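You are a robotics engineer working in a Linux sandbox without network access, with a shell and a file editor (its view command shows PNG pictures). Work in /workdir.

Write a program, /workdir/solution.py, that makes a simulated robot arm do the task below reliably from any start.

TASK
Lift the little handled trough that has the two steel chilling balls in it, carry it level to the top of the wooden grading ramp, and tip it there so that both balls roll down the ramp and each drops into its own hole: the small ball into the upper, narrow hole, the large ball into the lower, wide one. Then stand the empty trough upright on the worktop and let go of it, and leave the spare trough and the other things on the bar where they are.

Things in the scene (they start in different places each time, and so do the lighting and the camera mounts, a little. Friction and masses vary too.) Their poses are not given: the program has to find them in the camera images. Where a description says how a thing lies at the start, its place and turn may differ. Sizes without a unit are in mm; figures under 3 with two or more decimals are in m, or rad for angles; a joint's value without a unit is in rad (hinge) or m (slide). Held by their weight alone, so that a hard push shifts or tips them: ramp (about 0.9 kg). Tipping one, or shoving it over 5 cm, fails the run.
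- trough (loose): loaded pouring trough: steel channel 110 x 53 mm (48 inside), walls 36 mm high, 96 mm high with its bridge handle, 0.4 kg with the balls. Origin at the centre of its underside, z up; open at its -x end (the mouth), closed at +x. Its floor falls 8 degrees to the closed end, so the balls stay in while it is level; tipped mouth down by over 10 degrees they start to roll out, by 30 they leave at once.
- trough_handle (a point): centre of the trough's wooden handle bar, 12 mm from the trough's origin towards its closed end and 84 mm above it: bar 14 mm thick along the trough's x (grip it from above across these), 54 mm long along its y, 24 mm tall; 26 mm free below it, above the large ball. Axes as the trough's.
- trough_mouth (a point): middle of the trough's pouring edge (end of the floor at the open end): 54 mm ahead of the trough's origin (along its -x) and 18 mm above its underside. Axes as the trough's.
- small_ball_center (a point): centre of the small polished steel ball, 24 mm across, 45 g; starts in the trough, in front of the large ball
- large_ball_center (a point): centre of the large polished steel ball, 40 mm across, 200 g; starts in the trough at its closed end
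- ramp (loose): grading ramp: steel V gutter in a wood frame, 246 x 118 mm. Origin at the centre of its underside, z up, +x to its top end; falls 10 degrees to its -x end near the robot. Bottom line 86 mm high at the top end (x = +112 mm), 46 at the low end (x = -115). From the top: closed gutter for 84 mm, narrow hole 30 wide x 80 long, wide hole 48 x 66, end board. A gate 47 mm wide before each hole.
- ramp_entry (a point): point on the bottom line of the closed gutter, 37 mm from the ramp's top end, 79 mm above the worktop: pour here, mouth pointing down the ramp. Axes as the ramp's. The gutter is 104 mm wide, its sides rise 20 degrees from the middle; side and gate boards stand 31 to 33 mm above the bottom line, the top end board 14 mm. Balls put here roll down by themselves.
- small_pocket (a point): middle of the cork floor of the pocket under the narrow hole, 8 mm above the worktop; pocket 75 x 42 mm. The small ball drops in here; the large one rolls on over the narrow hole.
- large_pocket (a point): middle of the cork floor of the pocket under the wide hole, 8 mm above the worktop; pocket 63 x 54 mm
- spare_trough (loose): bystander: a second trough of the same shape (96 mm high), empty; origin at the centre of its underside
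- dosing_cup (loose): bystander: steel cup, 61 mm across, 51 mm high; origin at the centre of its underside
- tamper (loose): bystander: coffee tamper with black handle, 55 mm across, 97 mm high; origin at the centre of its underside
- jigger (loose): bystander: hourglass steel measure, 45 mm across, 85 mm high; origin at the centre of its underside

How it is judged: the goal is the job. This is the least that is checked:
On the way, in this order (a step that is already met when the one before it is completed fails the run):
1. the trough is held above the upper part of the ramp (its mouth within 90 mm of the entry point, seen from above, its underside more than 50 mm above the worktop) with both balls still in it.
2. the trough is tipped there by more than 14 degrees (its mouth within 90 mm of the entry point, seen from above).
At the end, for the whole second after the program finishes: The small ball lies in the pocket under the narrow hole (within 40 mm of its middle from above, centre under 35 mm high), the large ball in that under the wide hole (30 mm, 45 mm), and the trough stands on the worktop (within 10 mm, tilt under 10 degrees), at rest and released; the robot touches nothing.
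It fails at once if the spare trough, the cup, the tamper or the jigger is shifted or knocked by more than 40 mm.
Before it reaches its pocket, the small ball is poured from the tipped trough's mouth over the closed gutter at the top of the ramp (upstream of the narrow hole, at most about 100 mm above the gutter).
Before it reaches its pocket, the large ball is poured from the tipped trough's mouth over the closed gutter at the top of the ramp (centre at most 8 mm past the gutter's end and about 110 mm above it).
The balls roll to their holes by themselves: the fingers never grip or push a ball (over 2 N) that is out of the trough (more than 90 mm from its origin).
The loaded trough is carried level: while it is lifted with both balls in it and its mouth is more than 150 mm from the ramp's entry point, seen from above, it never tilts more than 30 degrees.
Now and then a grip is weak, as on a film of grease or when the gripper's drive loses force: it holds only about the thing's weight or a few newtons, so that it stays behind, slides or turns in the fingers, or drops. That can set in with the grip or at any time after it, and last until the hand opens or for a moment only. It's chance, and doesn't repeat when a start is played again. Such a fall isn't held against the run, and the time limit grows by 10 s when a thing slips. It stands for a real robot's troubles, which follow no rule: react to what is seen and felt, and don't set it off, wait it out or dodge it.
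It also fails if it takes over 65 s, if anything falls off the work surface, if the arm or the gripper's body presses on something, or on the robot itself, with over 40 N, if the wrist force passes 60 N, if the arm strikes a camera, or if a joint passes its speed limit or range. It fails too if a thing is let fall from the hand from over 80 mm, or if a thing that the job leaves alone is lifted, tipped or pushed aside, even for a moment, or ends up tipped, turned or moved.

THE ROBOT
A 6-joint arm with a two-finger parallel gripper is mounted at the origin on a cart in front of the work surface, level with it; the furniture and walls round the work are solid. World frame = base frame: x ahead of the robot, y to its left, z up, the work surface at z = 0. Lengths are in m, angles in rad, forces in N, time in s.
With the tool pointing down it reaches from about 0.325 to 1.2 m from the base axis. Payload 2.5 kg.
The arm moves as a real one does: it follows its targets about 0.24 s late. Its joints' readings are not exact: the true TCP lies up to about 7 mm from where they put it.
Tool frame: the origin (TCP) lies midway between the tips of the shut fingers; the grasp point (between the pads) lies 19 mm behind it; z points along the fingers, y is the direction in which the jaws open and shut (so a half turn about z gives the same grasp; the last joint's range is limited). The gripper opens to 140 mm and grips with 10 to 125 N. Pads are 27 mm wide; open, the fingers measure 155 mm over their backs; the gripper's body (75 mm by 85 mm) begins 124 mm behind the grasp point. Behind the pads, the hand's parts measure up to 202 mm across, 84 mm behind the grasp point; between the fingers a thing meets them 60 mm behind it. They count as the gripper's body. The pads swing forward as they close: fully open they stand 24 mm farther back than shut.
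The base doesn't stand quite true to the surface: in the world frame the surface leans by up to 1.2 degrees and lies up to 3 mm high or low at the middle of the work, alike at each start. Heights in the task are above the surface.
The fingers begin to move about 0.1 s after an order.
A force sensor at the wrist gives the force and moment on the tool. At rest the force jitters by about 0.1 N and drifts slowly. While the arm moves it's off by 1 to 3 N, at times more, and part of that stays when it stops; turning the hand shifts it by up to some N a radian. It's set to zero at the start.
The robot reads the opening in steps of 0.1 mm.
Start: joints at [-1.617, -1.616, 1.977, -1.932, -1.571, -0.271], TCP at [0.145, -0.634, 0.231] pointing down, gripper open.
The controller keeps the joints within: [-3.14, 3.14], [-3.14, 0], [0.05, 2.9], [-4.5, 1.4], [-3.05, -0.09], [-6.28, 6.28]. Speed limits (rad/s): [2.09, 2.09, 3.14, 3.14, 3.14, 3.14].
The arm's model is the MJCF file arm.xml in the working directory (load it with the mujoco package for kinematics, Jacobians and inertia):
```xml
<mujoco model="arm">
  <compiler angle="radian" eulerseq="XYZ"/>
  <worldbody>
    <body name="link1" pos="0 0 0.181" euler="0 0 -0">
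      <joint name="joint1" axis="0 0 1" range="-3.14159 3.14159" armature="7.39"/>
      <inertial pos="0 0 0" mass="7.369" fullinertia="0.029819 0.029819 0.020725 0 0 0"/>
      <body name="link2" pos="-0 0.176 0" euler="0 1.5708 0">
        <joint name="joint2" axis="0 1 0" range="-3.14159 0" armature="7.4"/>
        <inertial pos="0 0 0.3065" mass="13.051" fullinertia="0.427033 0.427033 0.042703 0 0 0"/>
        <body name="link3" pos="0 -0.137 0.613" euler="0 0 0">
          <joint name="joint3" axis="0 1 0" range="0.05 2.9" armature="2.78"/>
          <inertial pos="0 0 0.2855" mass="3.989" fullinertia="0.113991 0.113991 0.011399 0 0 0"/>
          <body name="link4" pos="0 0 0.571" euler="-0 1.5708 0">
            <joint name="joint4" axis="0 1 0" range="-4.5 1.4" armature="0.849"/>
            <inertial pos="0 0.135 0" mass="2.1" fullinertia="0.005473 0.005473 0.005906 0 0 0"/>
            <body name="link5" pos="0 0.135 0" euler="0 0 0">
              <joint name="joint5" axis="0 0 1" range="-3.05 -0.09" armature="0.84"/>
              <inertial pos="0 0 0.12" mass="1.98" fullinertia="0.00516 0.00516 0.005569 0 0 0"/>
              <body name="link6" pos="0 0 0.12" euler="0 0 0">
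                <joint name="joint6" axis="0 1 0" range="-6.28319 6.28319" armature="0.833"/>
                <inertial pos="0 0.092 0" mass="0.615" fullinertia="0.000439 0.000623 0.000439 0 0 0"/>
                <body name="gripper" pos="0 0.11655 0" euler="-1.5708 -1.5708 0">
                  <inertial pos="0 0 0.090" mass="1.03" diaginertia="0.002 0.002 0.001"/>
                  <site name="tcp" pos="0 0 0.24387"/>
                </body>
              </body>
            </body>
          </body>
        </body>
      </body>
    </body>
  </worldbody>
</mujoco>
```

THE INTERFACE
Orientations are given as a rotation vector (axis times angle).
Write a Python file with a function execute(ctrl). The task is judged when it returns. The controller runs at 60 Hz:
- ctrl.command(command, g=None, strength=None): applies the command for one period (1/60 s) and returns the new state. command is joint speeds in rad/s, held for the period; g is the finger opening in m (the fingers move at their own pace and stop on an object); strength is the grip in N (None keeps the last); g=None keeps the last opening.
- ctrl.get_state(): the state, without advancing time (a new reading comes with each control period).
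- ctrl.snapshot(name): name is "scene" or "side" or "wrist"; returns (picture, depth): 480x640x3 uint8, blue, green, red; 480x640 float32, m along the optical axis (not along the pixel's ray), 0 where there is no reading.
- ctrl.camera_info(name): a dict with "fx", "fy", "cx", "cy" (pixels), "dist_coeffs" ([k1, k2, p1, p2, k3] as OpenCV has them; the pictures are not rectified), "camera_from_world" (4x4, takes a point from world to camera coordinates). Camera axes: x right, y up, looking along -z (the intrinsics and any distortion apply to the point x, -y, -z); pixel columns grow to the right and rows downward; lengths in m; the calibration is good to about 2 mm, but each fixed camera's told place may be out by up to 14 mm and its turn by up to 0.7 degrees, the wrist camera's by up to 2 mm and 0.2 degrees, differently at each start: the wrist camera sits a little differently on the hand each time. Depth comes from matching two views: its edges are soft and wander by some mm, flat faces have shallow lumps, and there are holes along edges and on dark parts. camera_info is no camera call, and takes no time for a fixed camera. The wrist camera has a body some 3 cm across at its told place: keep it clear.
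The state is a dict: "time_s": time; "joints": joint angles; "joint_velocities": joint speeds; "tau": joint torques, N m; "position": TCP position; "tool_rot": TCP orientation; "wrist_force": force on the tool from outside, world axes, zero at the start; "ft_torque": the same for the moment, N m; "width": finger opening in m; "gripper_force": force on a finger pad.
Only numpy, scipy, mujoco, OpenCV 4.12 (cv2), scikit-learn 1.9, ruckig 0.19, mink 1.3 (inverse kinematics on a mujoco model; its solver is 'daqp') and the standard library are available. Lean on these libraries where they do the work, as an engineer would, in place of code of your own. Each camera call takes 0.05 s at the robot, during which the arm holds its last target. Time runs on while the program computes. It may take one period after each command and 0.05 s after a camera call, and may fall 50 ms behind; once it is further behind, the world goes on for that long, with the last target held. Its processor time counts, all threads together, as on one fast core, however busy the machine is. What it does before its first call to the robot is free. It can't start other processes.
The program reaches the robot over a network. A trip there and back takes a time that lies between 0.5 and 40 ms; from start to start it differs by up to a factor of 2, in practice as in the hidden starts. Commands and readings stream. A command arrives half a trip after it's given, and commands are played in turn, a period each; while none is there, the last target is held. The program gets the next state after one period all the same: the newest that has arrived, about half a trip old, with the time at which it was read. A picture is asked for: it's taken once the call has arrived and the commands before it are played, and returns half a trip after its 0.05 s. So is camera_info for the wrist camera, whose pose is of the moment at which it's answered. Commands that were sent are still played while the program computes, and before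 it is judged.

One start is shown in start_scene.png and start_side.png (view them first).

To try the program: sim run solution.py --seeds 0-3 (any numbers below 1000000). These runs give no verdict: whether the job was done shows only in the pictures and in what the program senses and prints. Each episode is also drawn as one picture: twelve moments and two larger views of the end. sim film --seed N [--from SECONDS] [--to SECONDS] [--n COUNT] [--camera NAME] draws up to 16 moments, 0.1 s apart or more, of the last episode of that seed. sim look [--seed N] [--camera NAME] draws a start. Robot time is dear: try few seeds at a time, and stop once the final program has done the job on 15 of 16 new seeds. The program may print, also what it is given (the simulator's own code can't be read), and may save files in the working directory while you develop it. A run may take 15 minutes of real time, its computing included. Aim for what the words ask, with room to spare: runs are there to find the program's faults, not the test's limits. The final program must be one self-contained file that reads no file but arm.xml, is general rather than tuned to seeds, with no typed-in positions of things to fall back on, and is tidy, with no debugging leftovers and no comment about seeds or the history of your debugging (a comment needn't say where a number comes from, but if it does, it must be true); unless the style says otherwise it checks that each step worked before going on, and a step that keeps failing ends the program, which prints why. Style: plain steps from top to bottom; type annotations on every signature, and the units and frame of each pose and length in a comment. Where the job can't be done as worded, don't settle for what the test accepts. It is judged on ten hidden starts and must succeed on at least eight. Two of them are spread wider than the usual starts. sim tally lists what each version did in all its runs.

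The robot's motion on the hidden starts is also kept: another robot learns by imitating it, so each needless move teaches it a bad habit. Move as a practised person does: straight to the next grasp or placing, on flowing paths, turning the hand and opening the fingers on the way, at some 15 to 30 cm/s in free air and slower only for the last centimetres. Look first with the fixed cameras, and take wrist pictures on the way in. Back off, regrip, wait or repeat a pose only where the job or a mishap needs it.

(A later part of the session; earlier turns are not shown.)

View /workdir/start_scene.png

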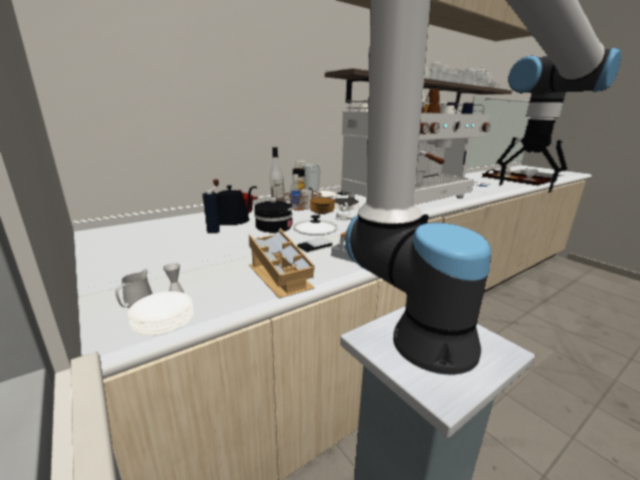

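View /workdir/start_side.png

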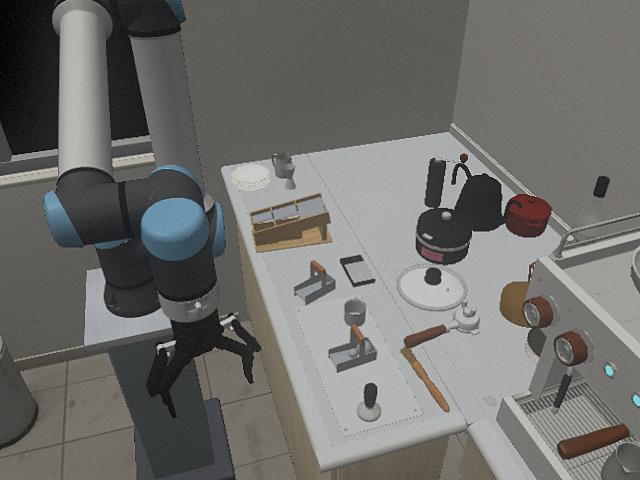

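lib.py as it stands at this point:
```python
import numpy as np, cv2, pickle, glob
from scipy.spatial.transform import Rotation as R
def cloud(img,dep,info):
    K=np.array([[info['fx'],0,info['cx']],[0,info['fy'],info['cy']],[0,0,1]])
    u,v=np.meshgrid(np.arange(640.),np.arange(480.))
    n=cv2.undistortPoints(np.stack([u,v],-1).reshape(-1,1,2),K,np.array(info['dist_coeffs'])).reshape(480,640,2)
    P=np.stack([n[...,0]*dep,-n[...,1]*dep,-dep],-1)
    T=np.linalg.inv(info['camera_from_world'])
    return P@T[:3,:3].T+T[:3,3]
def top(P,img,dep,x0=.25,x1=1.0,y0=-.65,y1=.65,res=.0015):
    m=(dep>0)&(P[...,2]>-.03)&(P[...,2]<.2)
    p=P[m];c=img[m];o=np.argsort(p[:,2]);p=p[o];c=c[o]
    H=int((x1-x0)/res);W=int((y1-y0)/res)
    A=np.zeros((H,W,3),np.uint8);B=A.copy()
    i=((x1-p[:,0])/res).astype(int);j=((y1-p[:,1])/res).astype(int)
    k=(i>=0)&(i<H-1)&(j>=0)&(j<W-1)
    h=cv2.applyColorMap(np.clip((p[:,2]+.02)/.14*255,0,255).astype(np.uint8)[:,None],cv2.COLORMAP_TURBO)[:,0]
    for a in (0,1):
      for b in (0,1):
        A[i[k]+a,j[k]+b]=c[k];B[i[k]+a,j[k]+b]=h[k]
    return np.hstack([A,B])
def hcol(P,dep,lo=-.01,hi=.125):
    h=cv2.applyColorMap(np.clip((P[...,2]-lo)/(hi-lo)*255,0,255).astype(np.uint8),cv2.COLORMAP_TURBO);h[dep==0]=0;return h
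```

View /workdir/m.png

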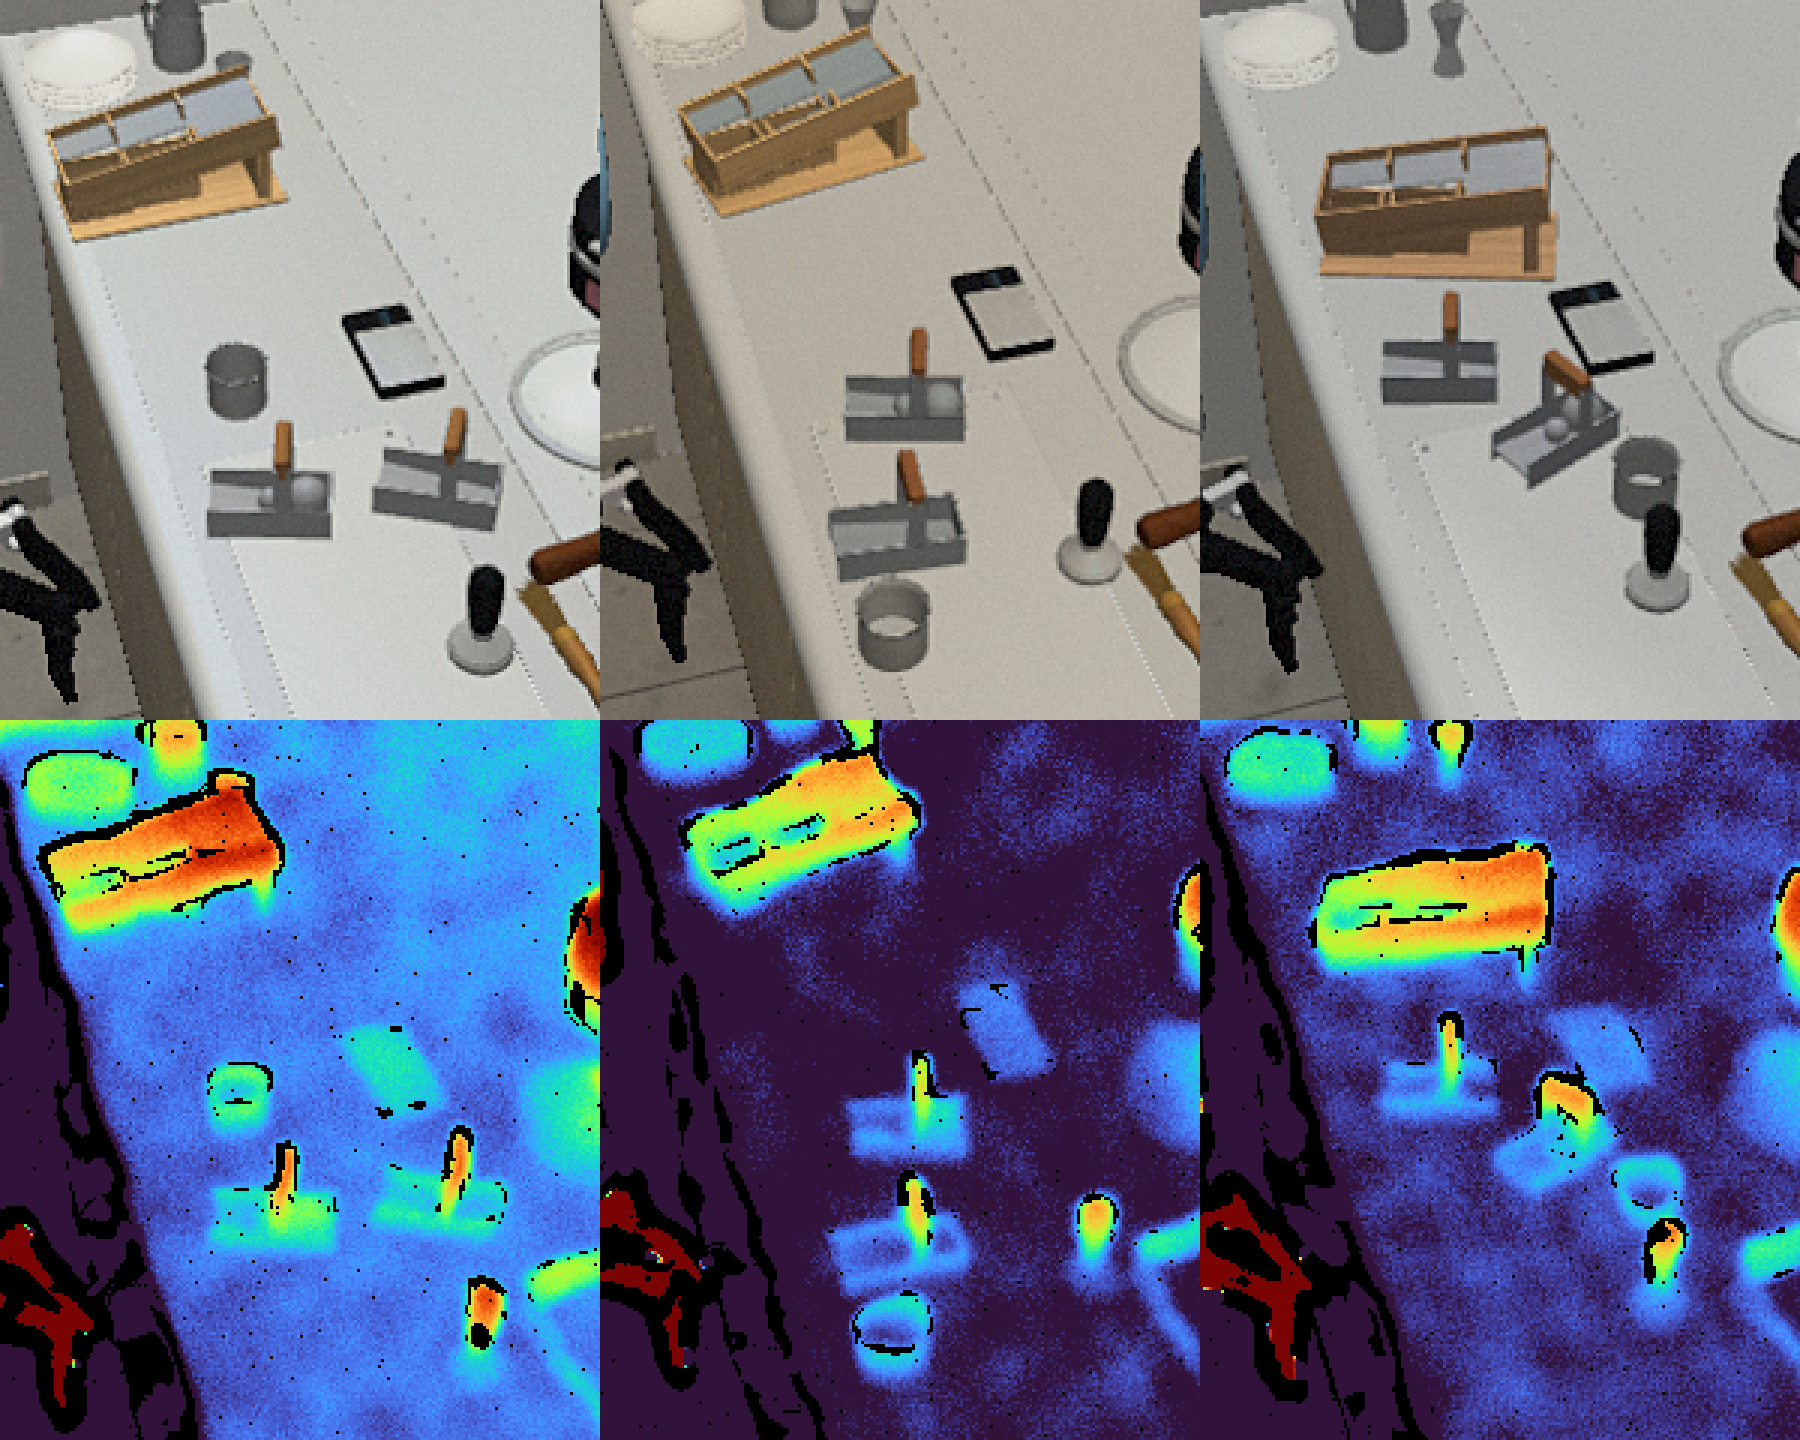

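```bash
cd /workdir; cat > probe1.py <<'E'
import pickle, time, numpy as np, mujoco
from scipy.spatial.transform import Rotation as R
from ruckig import Ruckig, InputParameter, OutputParameter, Result
DT=1/60
def execute(ctrl):
    m=mujoco.MjModel.from_xml_path('arm.xml'); d=mujoco.MjData(m)
    s=ctrl.get_state(); q=s['joints'].copy()
    D={'state':s,'shots':[],'log':[]}
    for n in ('side','scene','wrist'):
        D[n]=(*ctrl.snapshot(n),ctrl.camera_info(n))
    def fk(q):
        d.qpos[:]=q; mujoco.mj_kinematics(m,d); mujoco.mj_comPos(m,d)
        J=np.zeros((6,6)); mujoco.mj_jacSite(m,d,J[:3],J[3:],0)
        return d.site_xpos[0].copy(), d.site_xmat[0].reshape(3,3).copy(), J
    p,Rm,_=fk(q)
    otg=Ruckig(4,DT); inp=InputParameter(4); out=OutputParameter(4)
    inp.current_position=[*p,np.arctan2(Rm[1,0],Rm[0,0])]
    inp.max_velocity=[.22,.25,.2,1.2]; inp.max_acceleration=[.6,.6,.6,3]; inp.max_jerk=[4,4,4,20]
    def shot(tag):
        t0=ctrl.get_state()['time_s']; a=ctrl.snapshot('wrist'); s1=ctrl.get_state()
        D['shots'].append(dict(tag=tag,img=a[0],dep=a[1],t0=t0,s1=s1,n=len(D['log'])))
    def go(goal,g,shots=()):
        nonlocal q
        inp.target_position=list(goal); k=0; hold=0
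        while hold<36:
            r=otg.update(inp,out); out.pass_to_input(inp)
            if r!=Result.Working: hold+=1
            x=out.new_position; c,s_=np.cos(x[3]),np.sin(x[3])
            Rt=np.array([[c,s_,0],[s_,-c,0],[0,0,-1]]); qn=q.copy()
            for _ in range(2):
                p,Rm,J=fk(qn); qn+=np.linalg.solve(J,np.r_[x[:3]-p,R.from_matrix(Rt@Rm.T).as_rotvec()])
            st=ctrl.command((qn-q)/DT,g=g); q=qn; D['log'].append((q.copy(),st)); k+=1
            if k in shots: shot('mov')
        shot('still'); D['shots'][-1]['info']=ctrl.camera_info('wrist')
    go([.5,-.2,.2,-np.pi/2],.06,(70,90,110))
    go([.5,-.2,.14,-np.pi/2],.06)
    go([.6,.17,.2,-np.pi/2],.014,(50,70,90))
    go([.6,.1,.2,np.pi/2],.014)
    pickle.dump(D,open(f'data/p1_{time.time_ns()}.pkl','wb'))
E
sim run probe1.py --seeds 3-4; python -c "
from lib import *
for k,f in enumerate(sorted(glob.glob('data/p1*'))):
    D=pickle.load(open(f,'rb'))
    I=[s['img'] for s in D['shots']]+[D['side'][0],D['scene'][0]]
    cv2.imwrite(f'm{k}.png',np.vstack([np.hstack(I[i:i+3]) for i in (0,3,6,9)]))
"
```

View /workdir/m0.png

```text
seed 3: ran (12.72 s, 0.06 s of it while the program computed)
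  peaks (forces smoothed over 0.04 s; joint_speed as a share of its limit): {'wrist_N': 1.33, 'joint_speed': 0.39}
seed 4: ran (12.71 s, 0.05 s of it while the program computed)
  peaks (forces smoothed over 0.04 s; joint_speed as a share of its limit): {'wrist_N': 1.33, 'joint_speed': 0.39}
seed 3 drawn, picture: /workdir/pics/film_5_3.png
seed 4 drawn, picture: /workdir/pics/film_5_4.png
2 run
```

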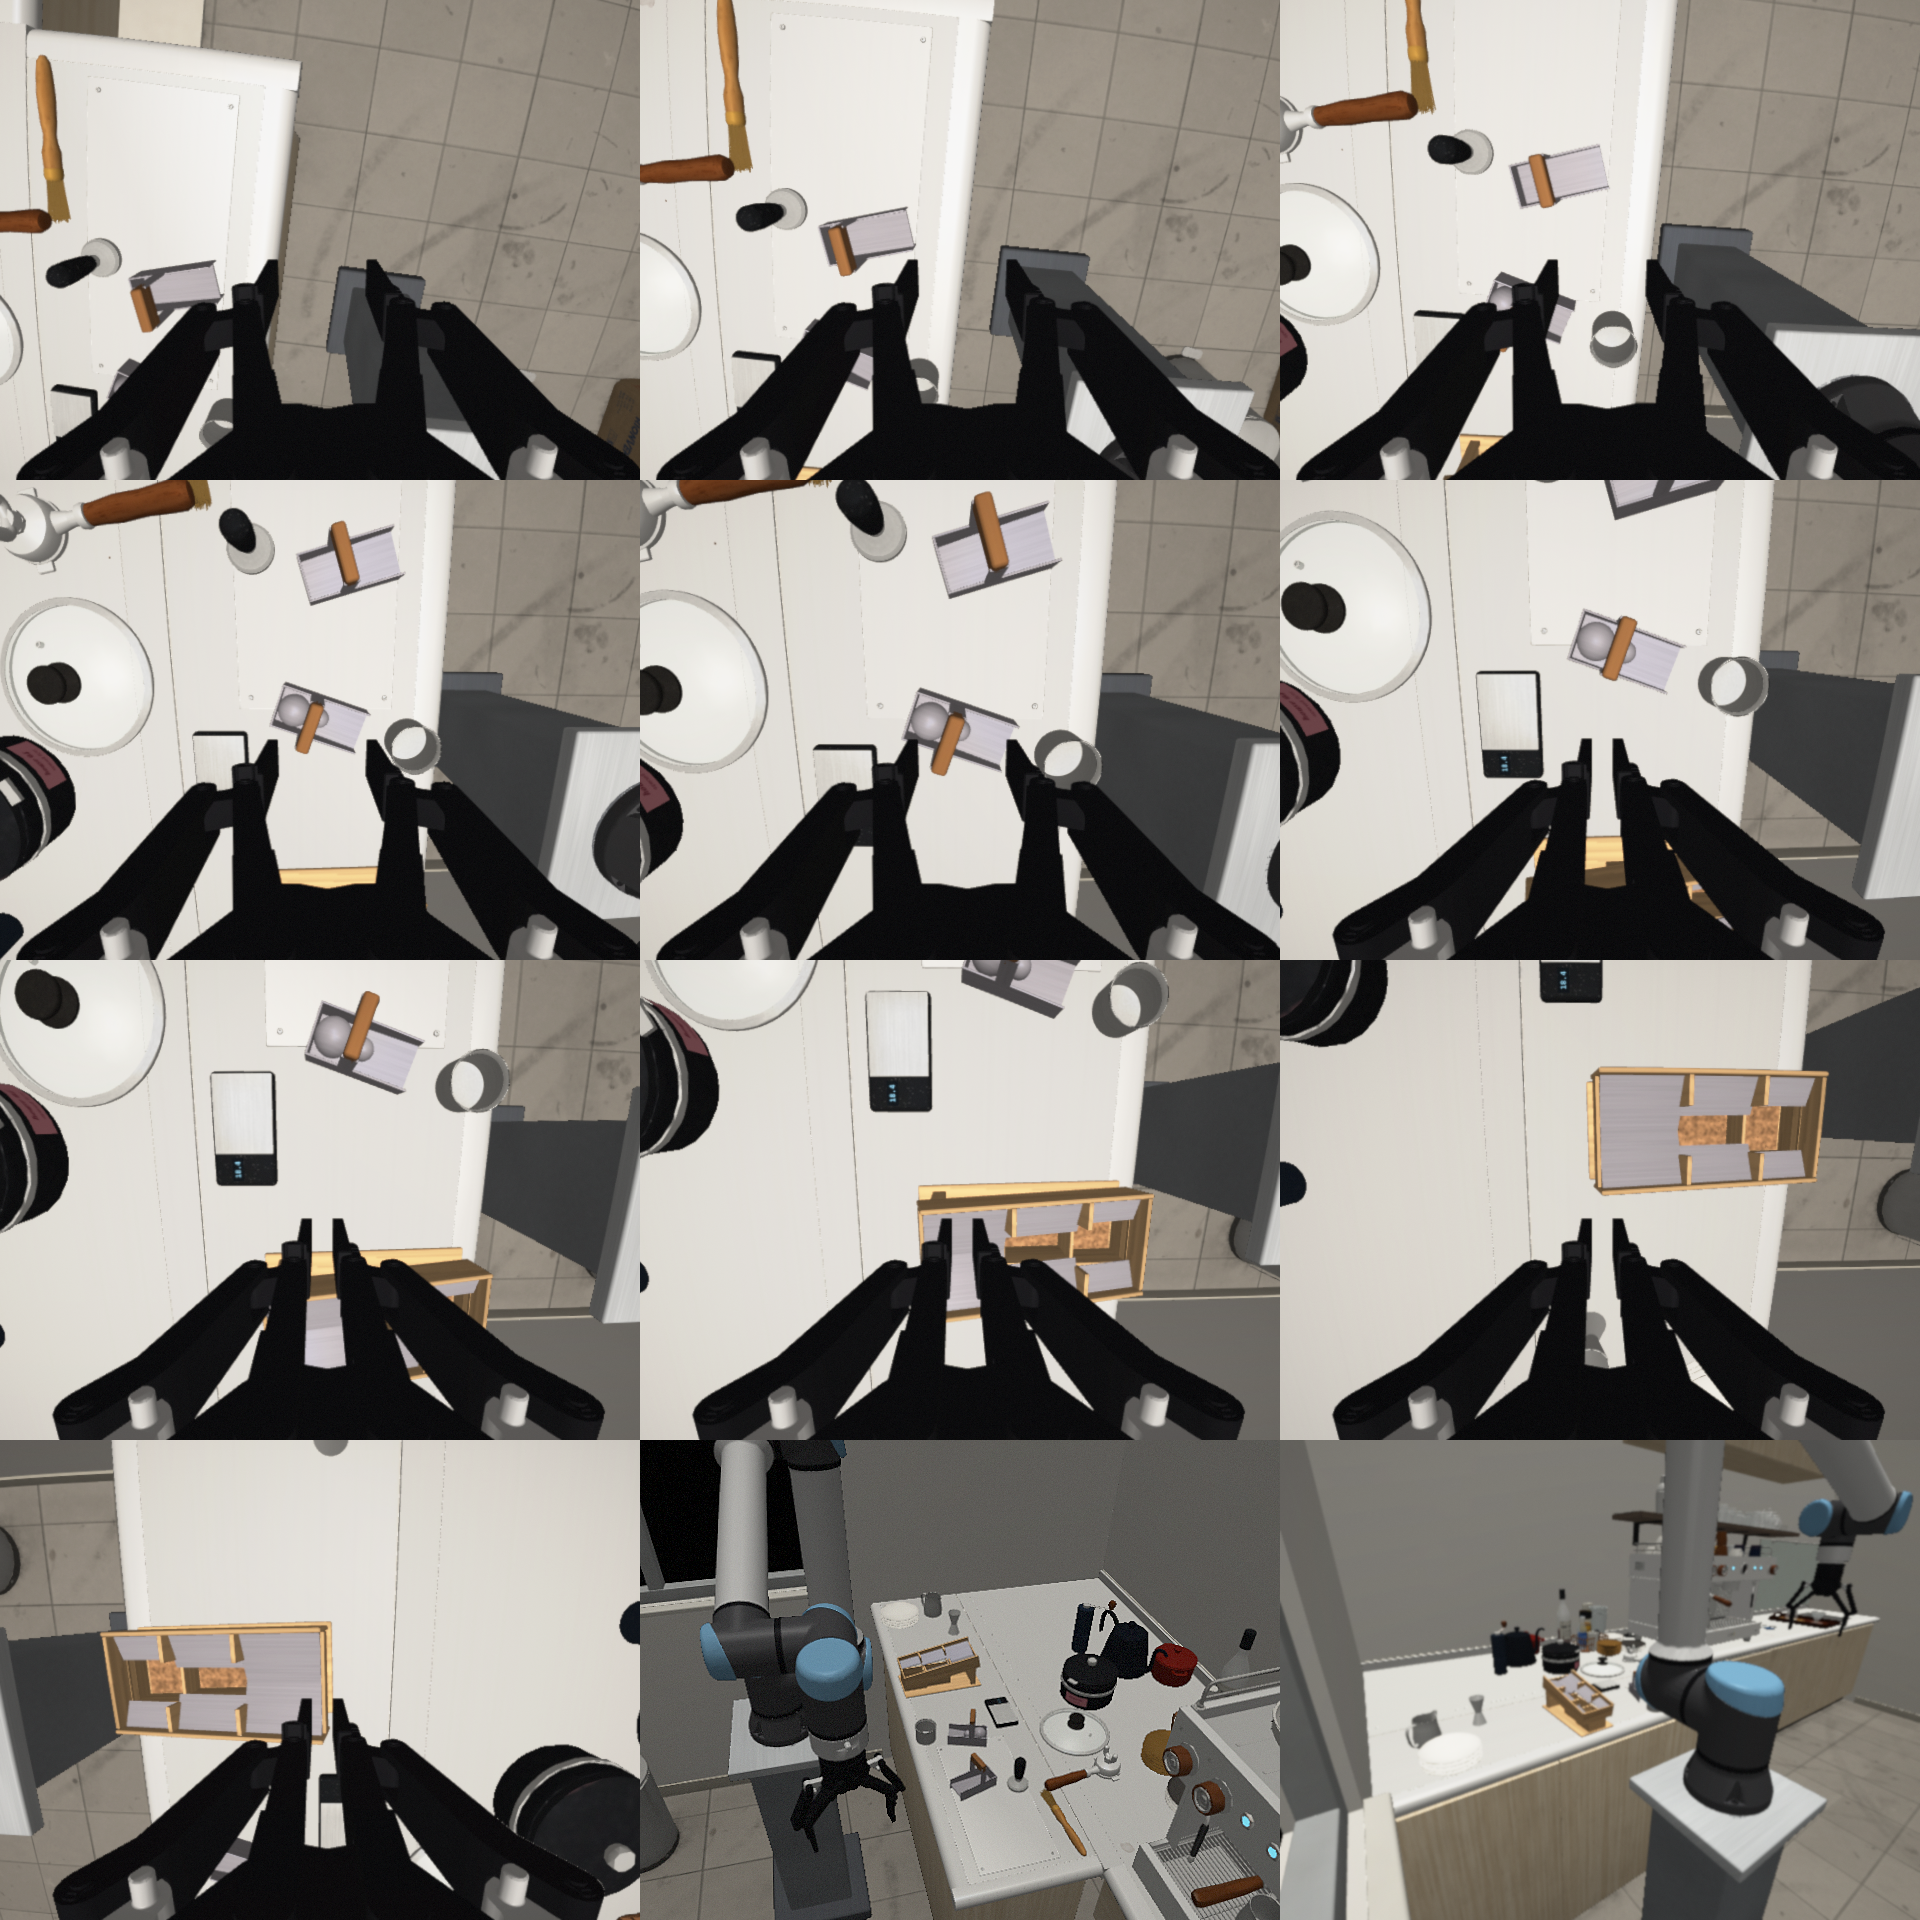

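```bash
cd /workdir; cat > a1.py <<'E'
from lib import *
import mujoco
np.set_printoptions(precision=4,suppress=True,linewidth=160)
def TT(s):
    T=np.eye(4);T[:3,:3]=R.from_rotvec(s['tool_rot']).as_matrix();T[:3,3]=s['position'];return T
out=[]
for k,f in enumerate(sorted(glob.glob('data/p1*'))):
    D=pickle.load(open(f,'rb'))
    HE=np.linalg.inv(TT(D['state']))@np.linalg.inv(D['wrist'][2]['camera_from_world'])
    L=D['log']
    for i,s in enumerate(D['shots']):
        n=s['n'];print(s['tag'],n,s['t0'],s['s1']['time_s'],[round(l[1]['time_s'],4) for l in L[n-2:n+4]])
        if 'info' in s:
            print((np.linalg.inv(TT(s['s1']))@np.linalg.inv(s['info']['camera_from_world'])-HE)[:3,3],'qerr',s['s1']['joints']-L[n-1][0], s['s1']['wrist_force'])
            if i in(4,8):
                P=cloud(s['img'],s['dep'],s['info']);out.append(np.hstack([s['img'],hcol(P,s['dep'])]))
    if k==0:
        for j in range(0,200,8): print(j,round(L[j][1]['time_s'],3),L[j][0][0].round(4),L[j][1]['joints'][0].round(4),L[j][1]['joint_velocities'][0].round(3),L[j][1]['wrist_force'])
        for j in range(66,84): print(j,round(L[j][1]['time_s'],3),L[j][0][0].round(4),L[j][1]['joints'][0].round(4),L[j][1]['joint_velocities'][0].round(3))
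cv2.imwrite('m.png',np.vstack(out))
E
python a1.py
```

View /workdir/m.png

```text
mov 70 1.325 1.375 [1.3083, 1.325, 1.3917, 1.4083, 1.425, 1.4417]
mov 90 1.7083 1.7583 [1.6917, 1.7083, 1.775, 1.7917, 1.8083, 1.825]
mov 110 2.0917 2.1417 [2.075, 2.0917, 2.1583, 2.175, 2.1917, 2.2083]
still 174 3.2083 3.2667 [3.1917, 3.2083, 3.2833, 3.3, 3.3167, 3.3333]
[ 0. -0.  0.] qerr [-0.0001 -0.0001  0.      0.     -0.     -0.0002] [ 0.2605 -0.2812 -0.142 ]
still 257 4.65 4.7 [4.6333, 4.65, 4.7167, 4.7333, 4.75, 4.7667]
[ 0. -0.  0.] qerr [-0.     -0.     -0.0001  0.0001 -0.      0.    ] [-0.1879 -0.0119  0.2579]
mov 307 5.5333 5.5917 [5.5167, 5.5333, 5.6083, 5.625, 5.6417, 5.6583]
mov 327 5.925 5.975 [5.9083, 5.925, 5.9917, 6.0083, 6.025, 6.0417]
mov 347 6.3083 6.3583 [6.2917, 6.3083, 6.375, 6.3917, 6.4083, 6.425]
still 415 7.4917 7.5417 [7.475, 7.4917, 7.5583, 7.575, 7.5917, 7.6083]
[-0. -0. -0.] qerr [-0.0001 -0.      0.0001 -0.     -0.     -0.0001] [ 0.0169 -0.3051 -0.3285]
still 641 11.3083 11.3667 [11.2917, 11.3083]
[ 0. -0. -0.] qerr [ 0.      0.     -0.     -0.     -0.      0.0003] [-1.0961 -0.733  -0.1934]
0 0.175 -1.617 -1.617 0.002 [-0.1475  0.123   0.0173]
8 0.308 -1.6136 -1.6169 -0.0 [-0.0393  0.0897 -0.4157]
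16 0.442 -1.5959 -1.6152 0.035 [-0.3013 -0.4381 -0.5941]
24 0.575 -1.5609 -1.6053 0.121 [-1.8371 -0.2771  0.9647]
32 0.708 -1.5154 -1.5817 0.231 [-0.6963 -0.2387 -0.5604]
40 0.842 -1.465 -1.5453 0.31 [-0.4871  2.2275 -1.8035]
48 0.975 -1.4098 -1.5002 0.363 [ 0.3812  0.5847 -1.2657]
56 1.108 -1.3494 -1.4492 0.404 [ 1.3022 -0.3139 -1.2734]
64 1.242 -1.2839 -1.3928 0.443 [0.453  0.4532 1.6522]
72 1.425 -1.2133 -1.3074 0.453 [2.4605 1.3819 1.2144]
80 1.558 -1.1381 -1.2523 0.432 [-0.8538 -2.3454 -1.2325]
88 1.692 -1.0588 -1.1886 0.517 [2.2292 0.6956 1.695 ]
96 1.875 -0.9764 -1.0941 0.454 [ 0.733  -1.4552 -1.7662]
104 2.008 -0.892 -1.0282 0.539 [-0.8991  0.7566  0.0281]
112 2.192 -0.8101 -0.9222 0.557 [ 0.6782  1.5727 -1.598 ]
120 2.325 -0.7479 -0.8564 0.484 [1.3209 0.213  0.2887]
128 2.458 -0.7159 -0.7943 0.428 [-0.6546  0.203   1.6788]
136 2.592 -0.7095 -0.7474 0.268 [ 1.6882  0.1866 -2.0422]
144 2.725 -0.7095 -0.723 0.111 [ 1.1705  0.5052 -0.3939]
152 2.858 -0.7095 -0.7138 0.037 [ 0.4981 -0.3019 -0.1898]
160 2.992 -0.7095 -0.7108 0.011 [ 0.0928 -0.1386 -0.3288]
168 3.125 -0.7095 -0.7099 0.007 [-0.0907 -0.0424 -0.3249]
176 3.317 -0.7095 -0.7096 0.004 [ 0.2046 -0.274  -0.2193]
184 3.45 -0.7095 -0.7095 -0.001 [-0.103  -0.3489 -0.1069]
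192 3.583 -0.7095 -0.7095 0.0 [-0.6076  0.0032  0.4437]
66 1.275 -1.2667 -1.3778 0.451
67 1.292 -1.258 -1.3703 0.454
68 1.308 -1.2492 -1.3626 0.463
69 1.325 -1.2404 -1.3549 0.468
70 1.392 -1.2314 -1.3231 0.483
71 1.408 -1.2224 -1.3151 0.476
72 1.425 -1.2133 -1.3074 0.453
73 1.442 -1.2042 -1.3001 0.421
74 1.458 -1.1949 -1.2932 0.404
75 1.475 -1.1856 -1.2865 0.399
76 1.492 -1.1763 -1.2798 0.397
77 1.508 -1.1668 -1.2732 0.405
78 1.525 -1.1573 -1.2664 0.412
79 1.542 -1.1477 -1.2595 0.422
80 1.558 -1.1381 -1.2523 0.432
81 1.575 -1.1284 -1.245 0.445
82 1.592 -1.1186 -1.2375 0.457
83 1.608 -1.1088 -1.2298 0.469
mov 70 1.325 1.375 [1.3083, 1.325, 1.3917, 1.4083, 1.425, 1.4417]
mov 90 1.7083 1.7583 [1.6917, 1.7083, 1.775, 1.7917, 1.8083, 1.825]
mov 110 2.0917 2.1417 [2.075, 2.0917, 2.1583, 2.175, 2.1917, 2.2083]
still 174 3.2083 3.2667 [3.1917, 3.2083, 3.2833, 3.3, 3.3167, 3.3333]
[-0. -0.  0.] qerr [-0.0001 -0.0001  0.      0.     -0.     -0.0002] [-0.0548  0.364  -0.0267]
still 257 4.65 4.7 [4.6333, 4.65, 4.7167, 4.7333, 4.75, 4.7667]
[ 0. -0.  0.] qerr [ 0.     -0.     -0.0001  0.0001 -0.     -0.    ] [0.1402 0.3096 0.1062]
mov 307 5.5333 5.5833 [5.5167, 5.5333, 5.6, 5.6167, 5.6333, 5.65]
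mov 327 5.9167 5.9667 [5.9, 5.9167, 5.9833, 6.0, 6.0167, 6.0333]
mov 347 6.3 6.3583 [6.2833, 6.3, 6.375, 6.3917, 6.4083, 6.425]
still 415 7.4917 7.5417 [7.475, 7.4917, 7.5583, 7.575, 7.5917, 7.6083]
[-0. -0.  0.] qerr [-0.0001 -0.0001  0.0001 -0.     -0.     -0.0001] [0.1067 0.3654 0.0023]
still 641 11.3083 11.3583 [11.2917, 11.3083]
[ 0. -0.  0.] qerr [ 0.      0.     -0.     -0.     -0.      0.0003] [3.0048 1.7119 0.0697]
```

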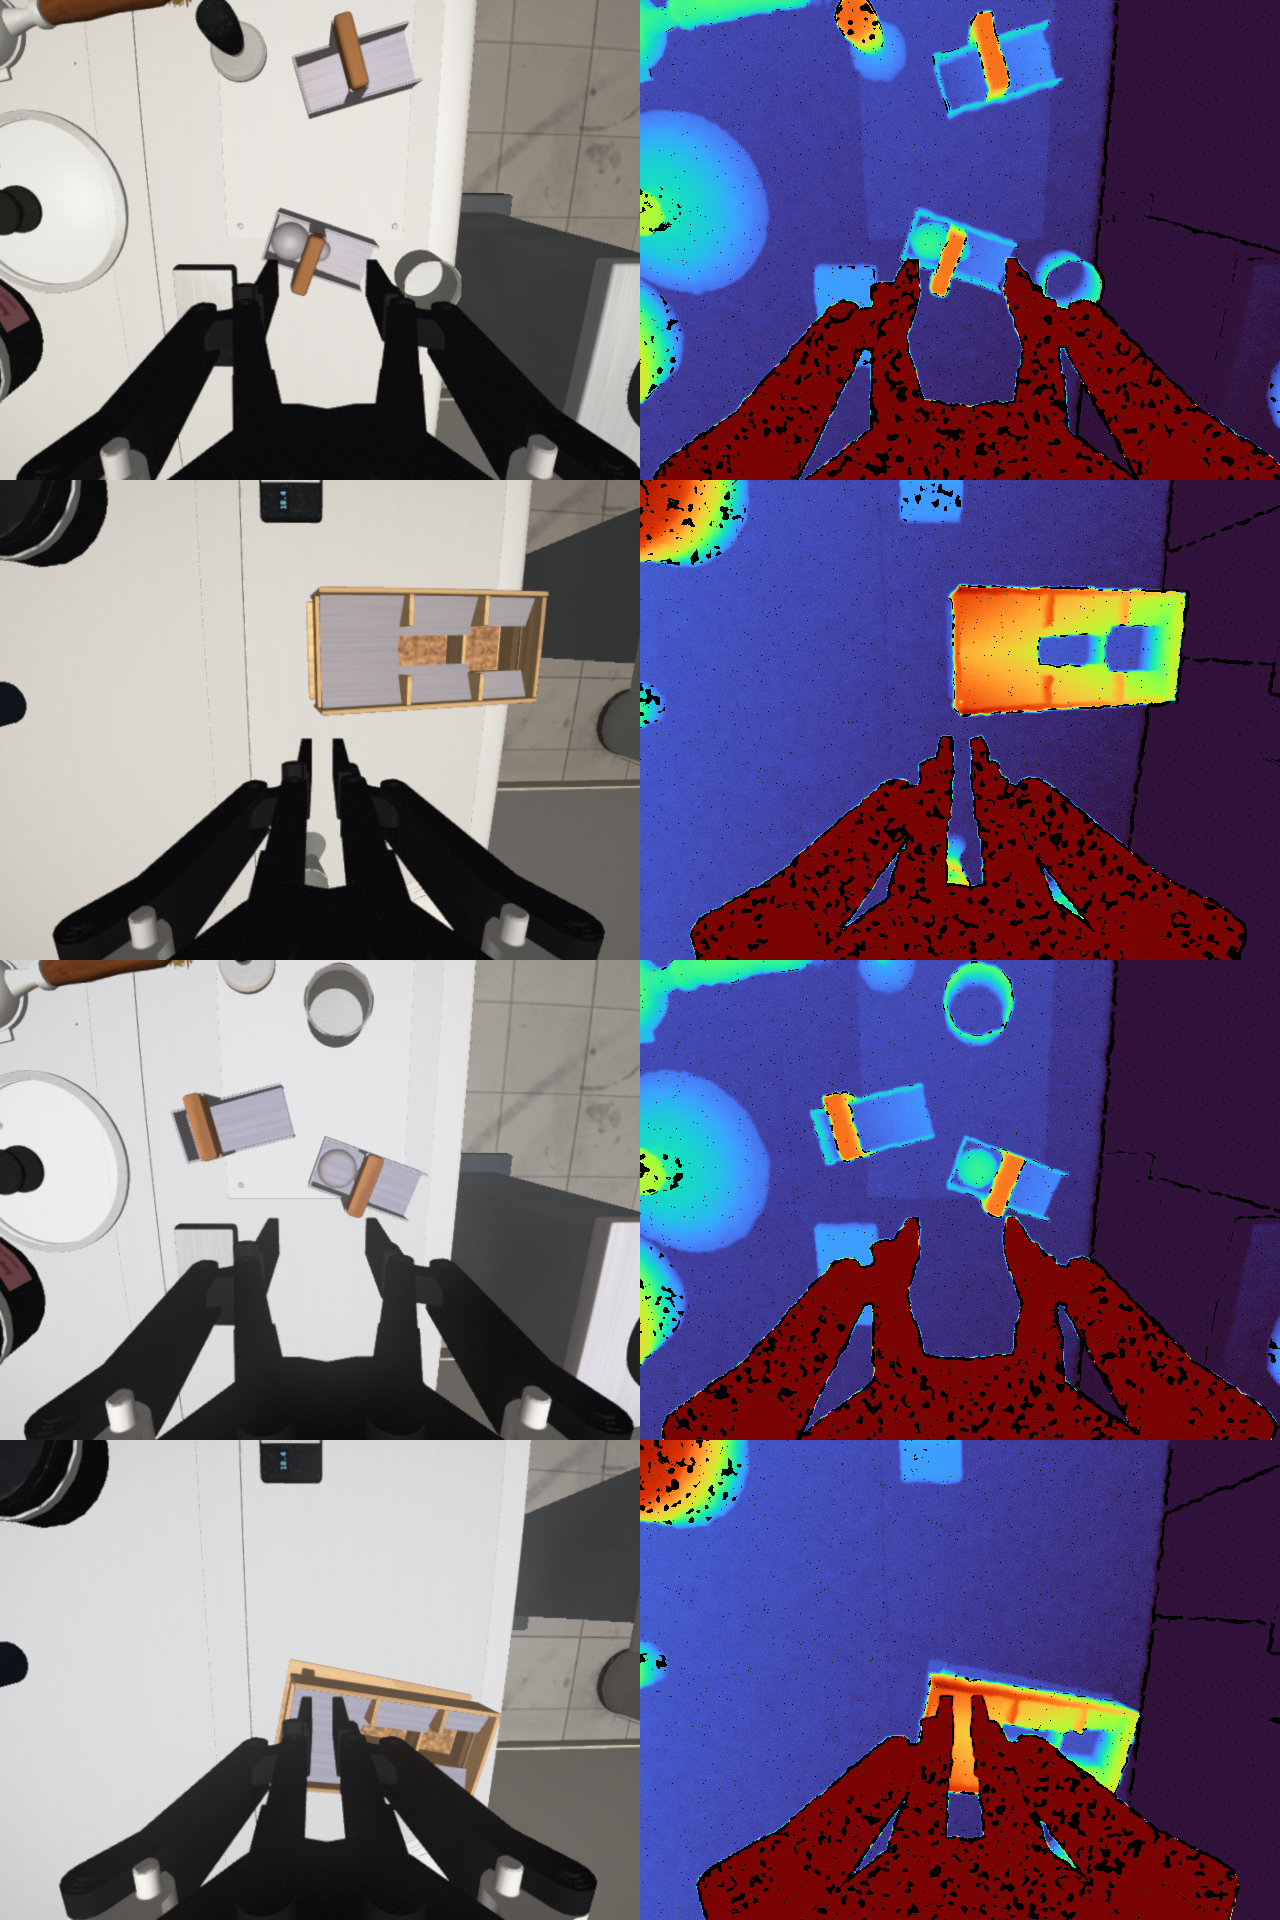

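```bash
cd /workdir; cat > a2.py <<'E'
from lib import *
np.set_printoptions(precision=4,suppress=True,linewidth=160)
fs=sorted(glob.glob('data/p1*'))
D=pickle.load(open(fs[0],'rb'))
def plane(P):
    p=P.reshape(-1,3);p=p[(abs(p[:,2])<.02)&(p[:,0]>.4)&(p[:,0]<.8)]
    for t in(.01,.004,.002):
        c=np.linalg.lstsq(np.c_[p[:,:2],np.ones(len(p))],p[:,2],rcond=None)[0];p=p[abs(p[:,:2]@c[:2]+c[2]-p[:,2])<t]
    return c
def draw(p,c,ax,ay,sc=4000,W=1200,H=600,oy=300):
    A=np.full((H,W,3),255,np.uint8)
    for v in np.arange(-.15,.151,.01):
        col=(200,200,200) if round(v*100)%5 else (255,0,0)
        cv2.line(A,(int(W/2+v*sc),0),(int(W/2+v*sc),H),col);cv2.line(A,(0,int(oy-v*sc)),(W,int(oy-v*sc)),col)
    for q,cc in zip(p,c): cv2.circle(A,(int(W/2+q[ax]*sc),int(oy-q[ay]*sc)),1,tuple(int(x*.85) for x in cc),-1)
    return A
s=D['shots'][8];P=cloud(s['img'],s['dep'],s['info']);c=plane(P);print(c)
P[...,2]-=P[...,:2]@c[:2]+c[2]
m=(s['dep']>0)&(P[...,2]>.003)&(P[...,2]<.13)&(abs(P[...,1]-.08)<.1)&(abs(P[...,0]-.49)<.16)
p=P[m];col=s['img'][m]
r=cv2.minAreaRect((p[p[:,2]>.06][:,:2]*1000).astype(np.float32));print(r)
a=np.radians((r[2]+45)%90-45);p[:,:2]-=np.array(r[0])/1000;p=p@R.from_euler('z',a).as_matrix()
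A=np.vstack([draw(p,col,0,1),draw(p,col,0,2,oy=550)])
s=D['shots'][4];P=cloud(s['img'],s['dep'],s['info']);c=plane(P);print(c)
P[...,2]-=P[...,:2]@c[:2]+c[2]
m=(s['dep']>0)&(P[...,2]>.003)&(P[...,2]<.11)&(abs(P[...,1]+.2)<.06)&(abs(P[...,0]-.52)<.07)
p=P[m];col=s['img'][m]
r=cv2.minAreaRect((p[p[:,2]>.09][:,:2]*1000).astype(np.float32));print(r)
a=np.radians((r[2]+45)%90-45);p[:,:2]-=np.array(r[0])/1000;p=p@R.from_euler('z',a).as_matrix();p[:,0]+=.012
B=np.vstack([draw(p,col,0,1,W=600),draw(p,col,0,2,oy=550,W=600)])
cv2.imwrite('m.png',np.hstack([A,B]))
E
python a2.py
```

View /workdir/m.png

```text
[ 0.0161 -0.0071 -0.012 ]
((483.5392761230469, 97.04649353027344), (252.31597900390625, 135.22210693359375), 1.4193394184112549)
[ 0.0037 -0.0116 -0.0069]
((508.287841796875, -193.59596252441406), (54.94710922241211, 110.52667236328125), 76.63815307617188)
```

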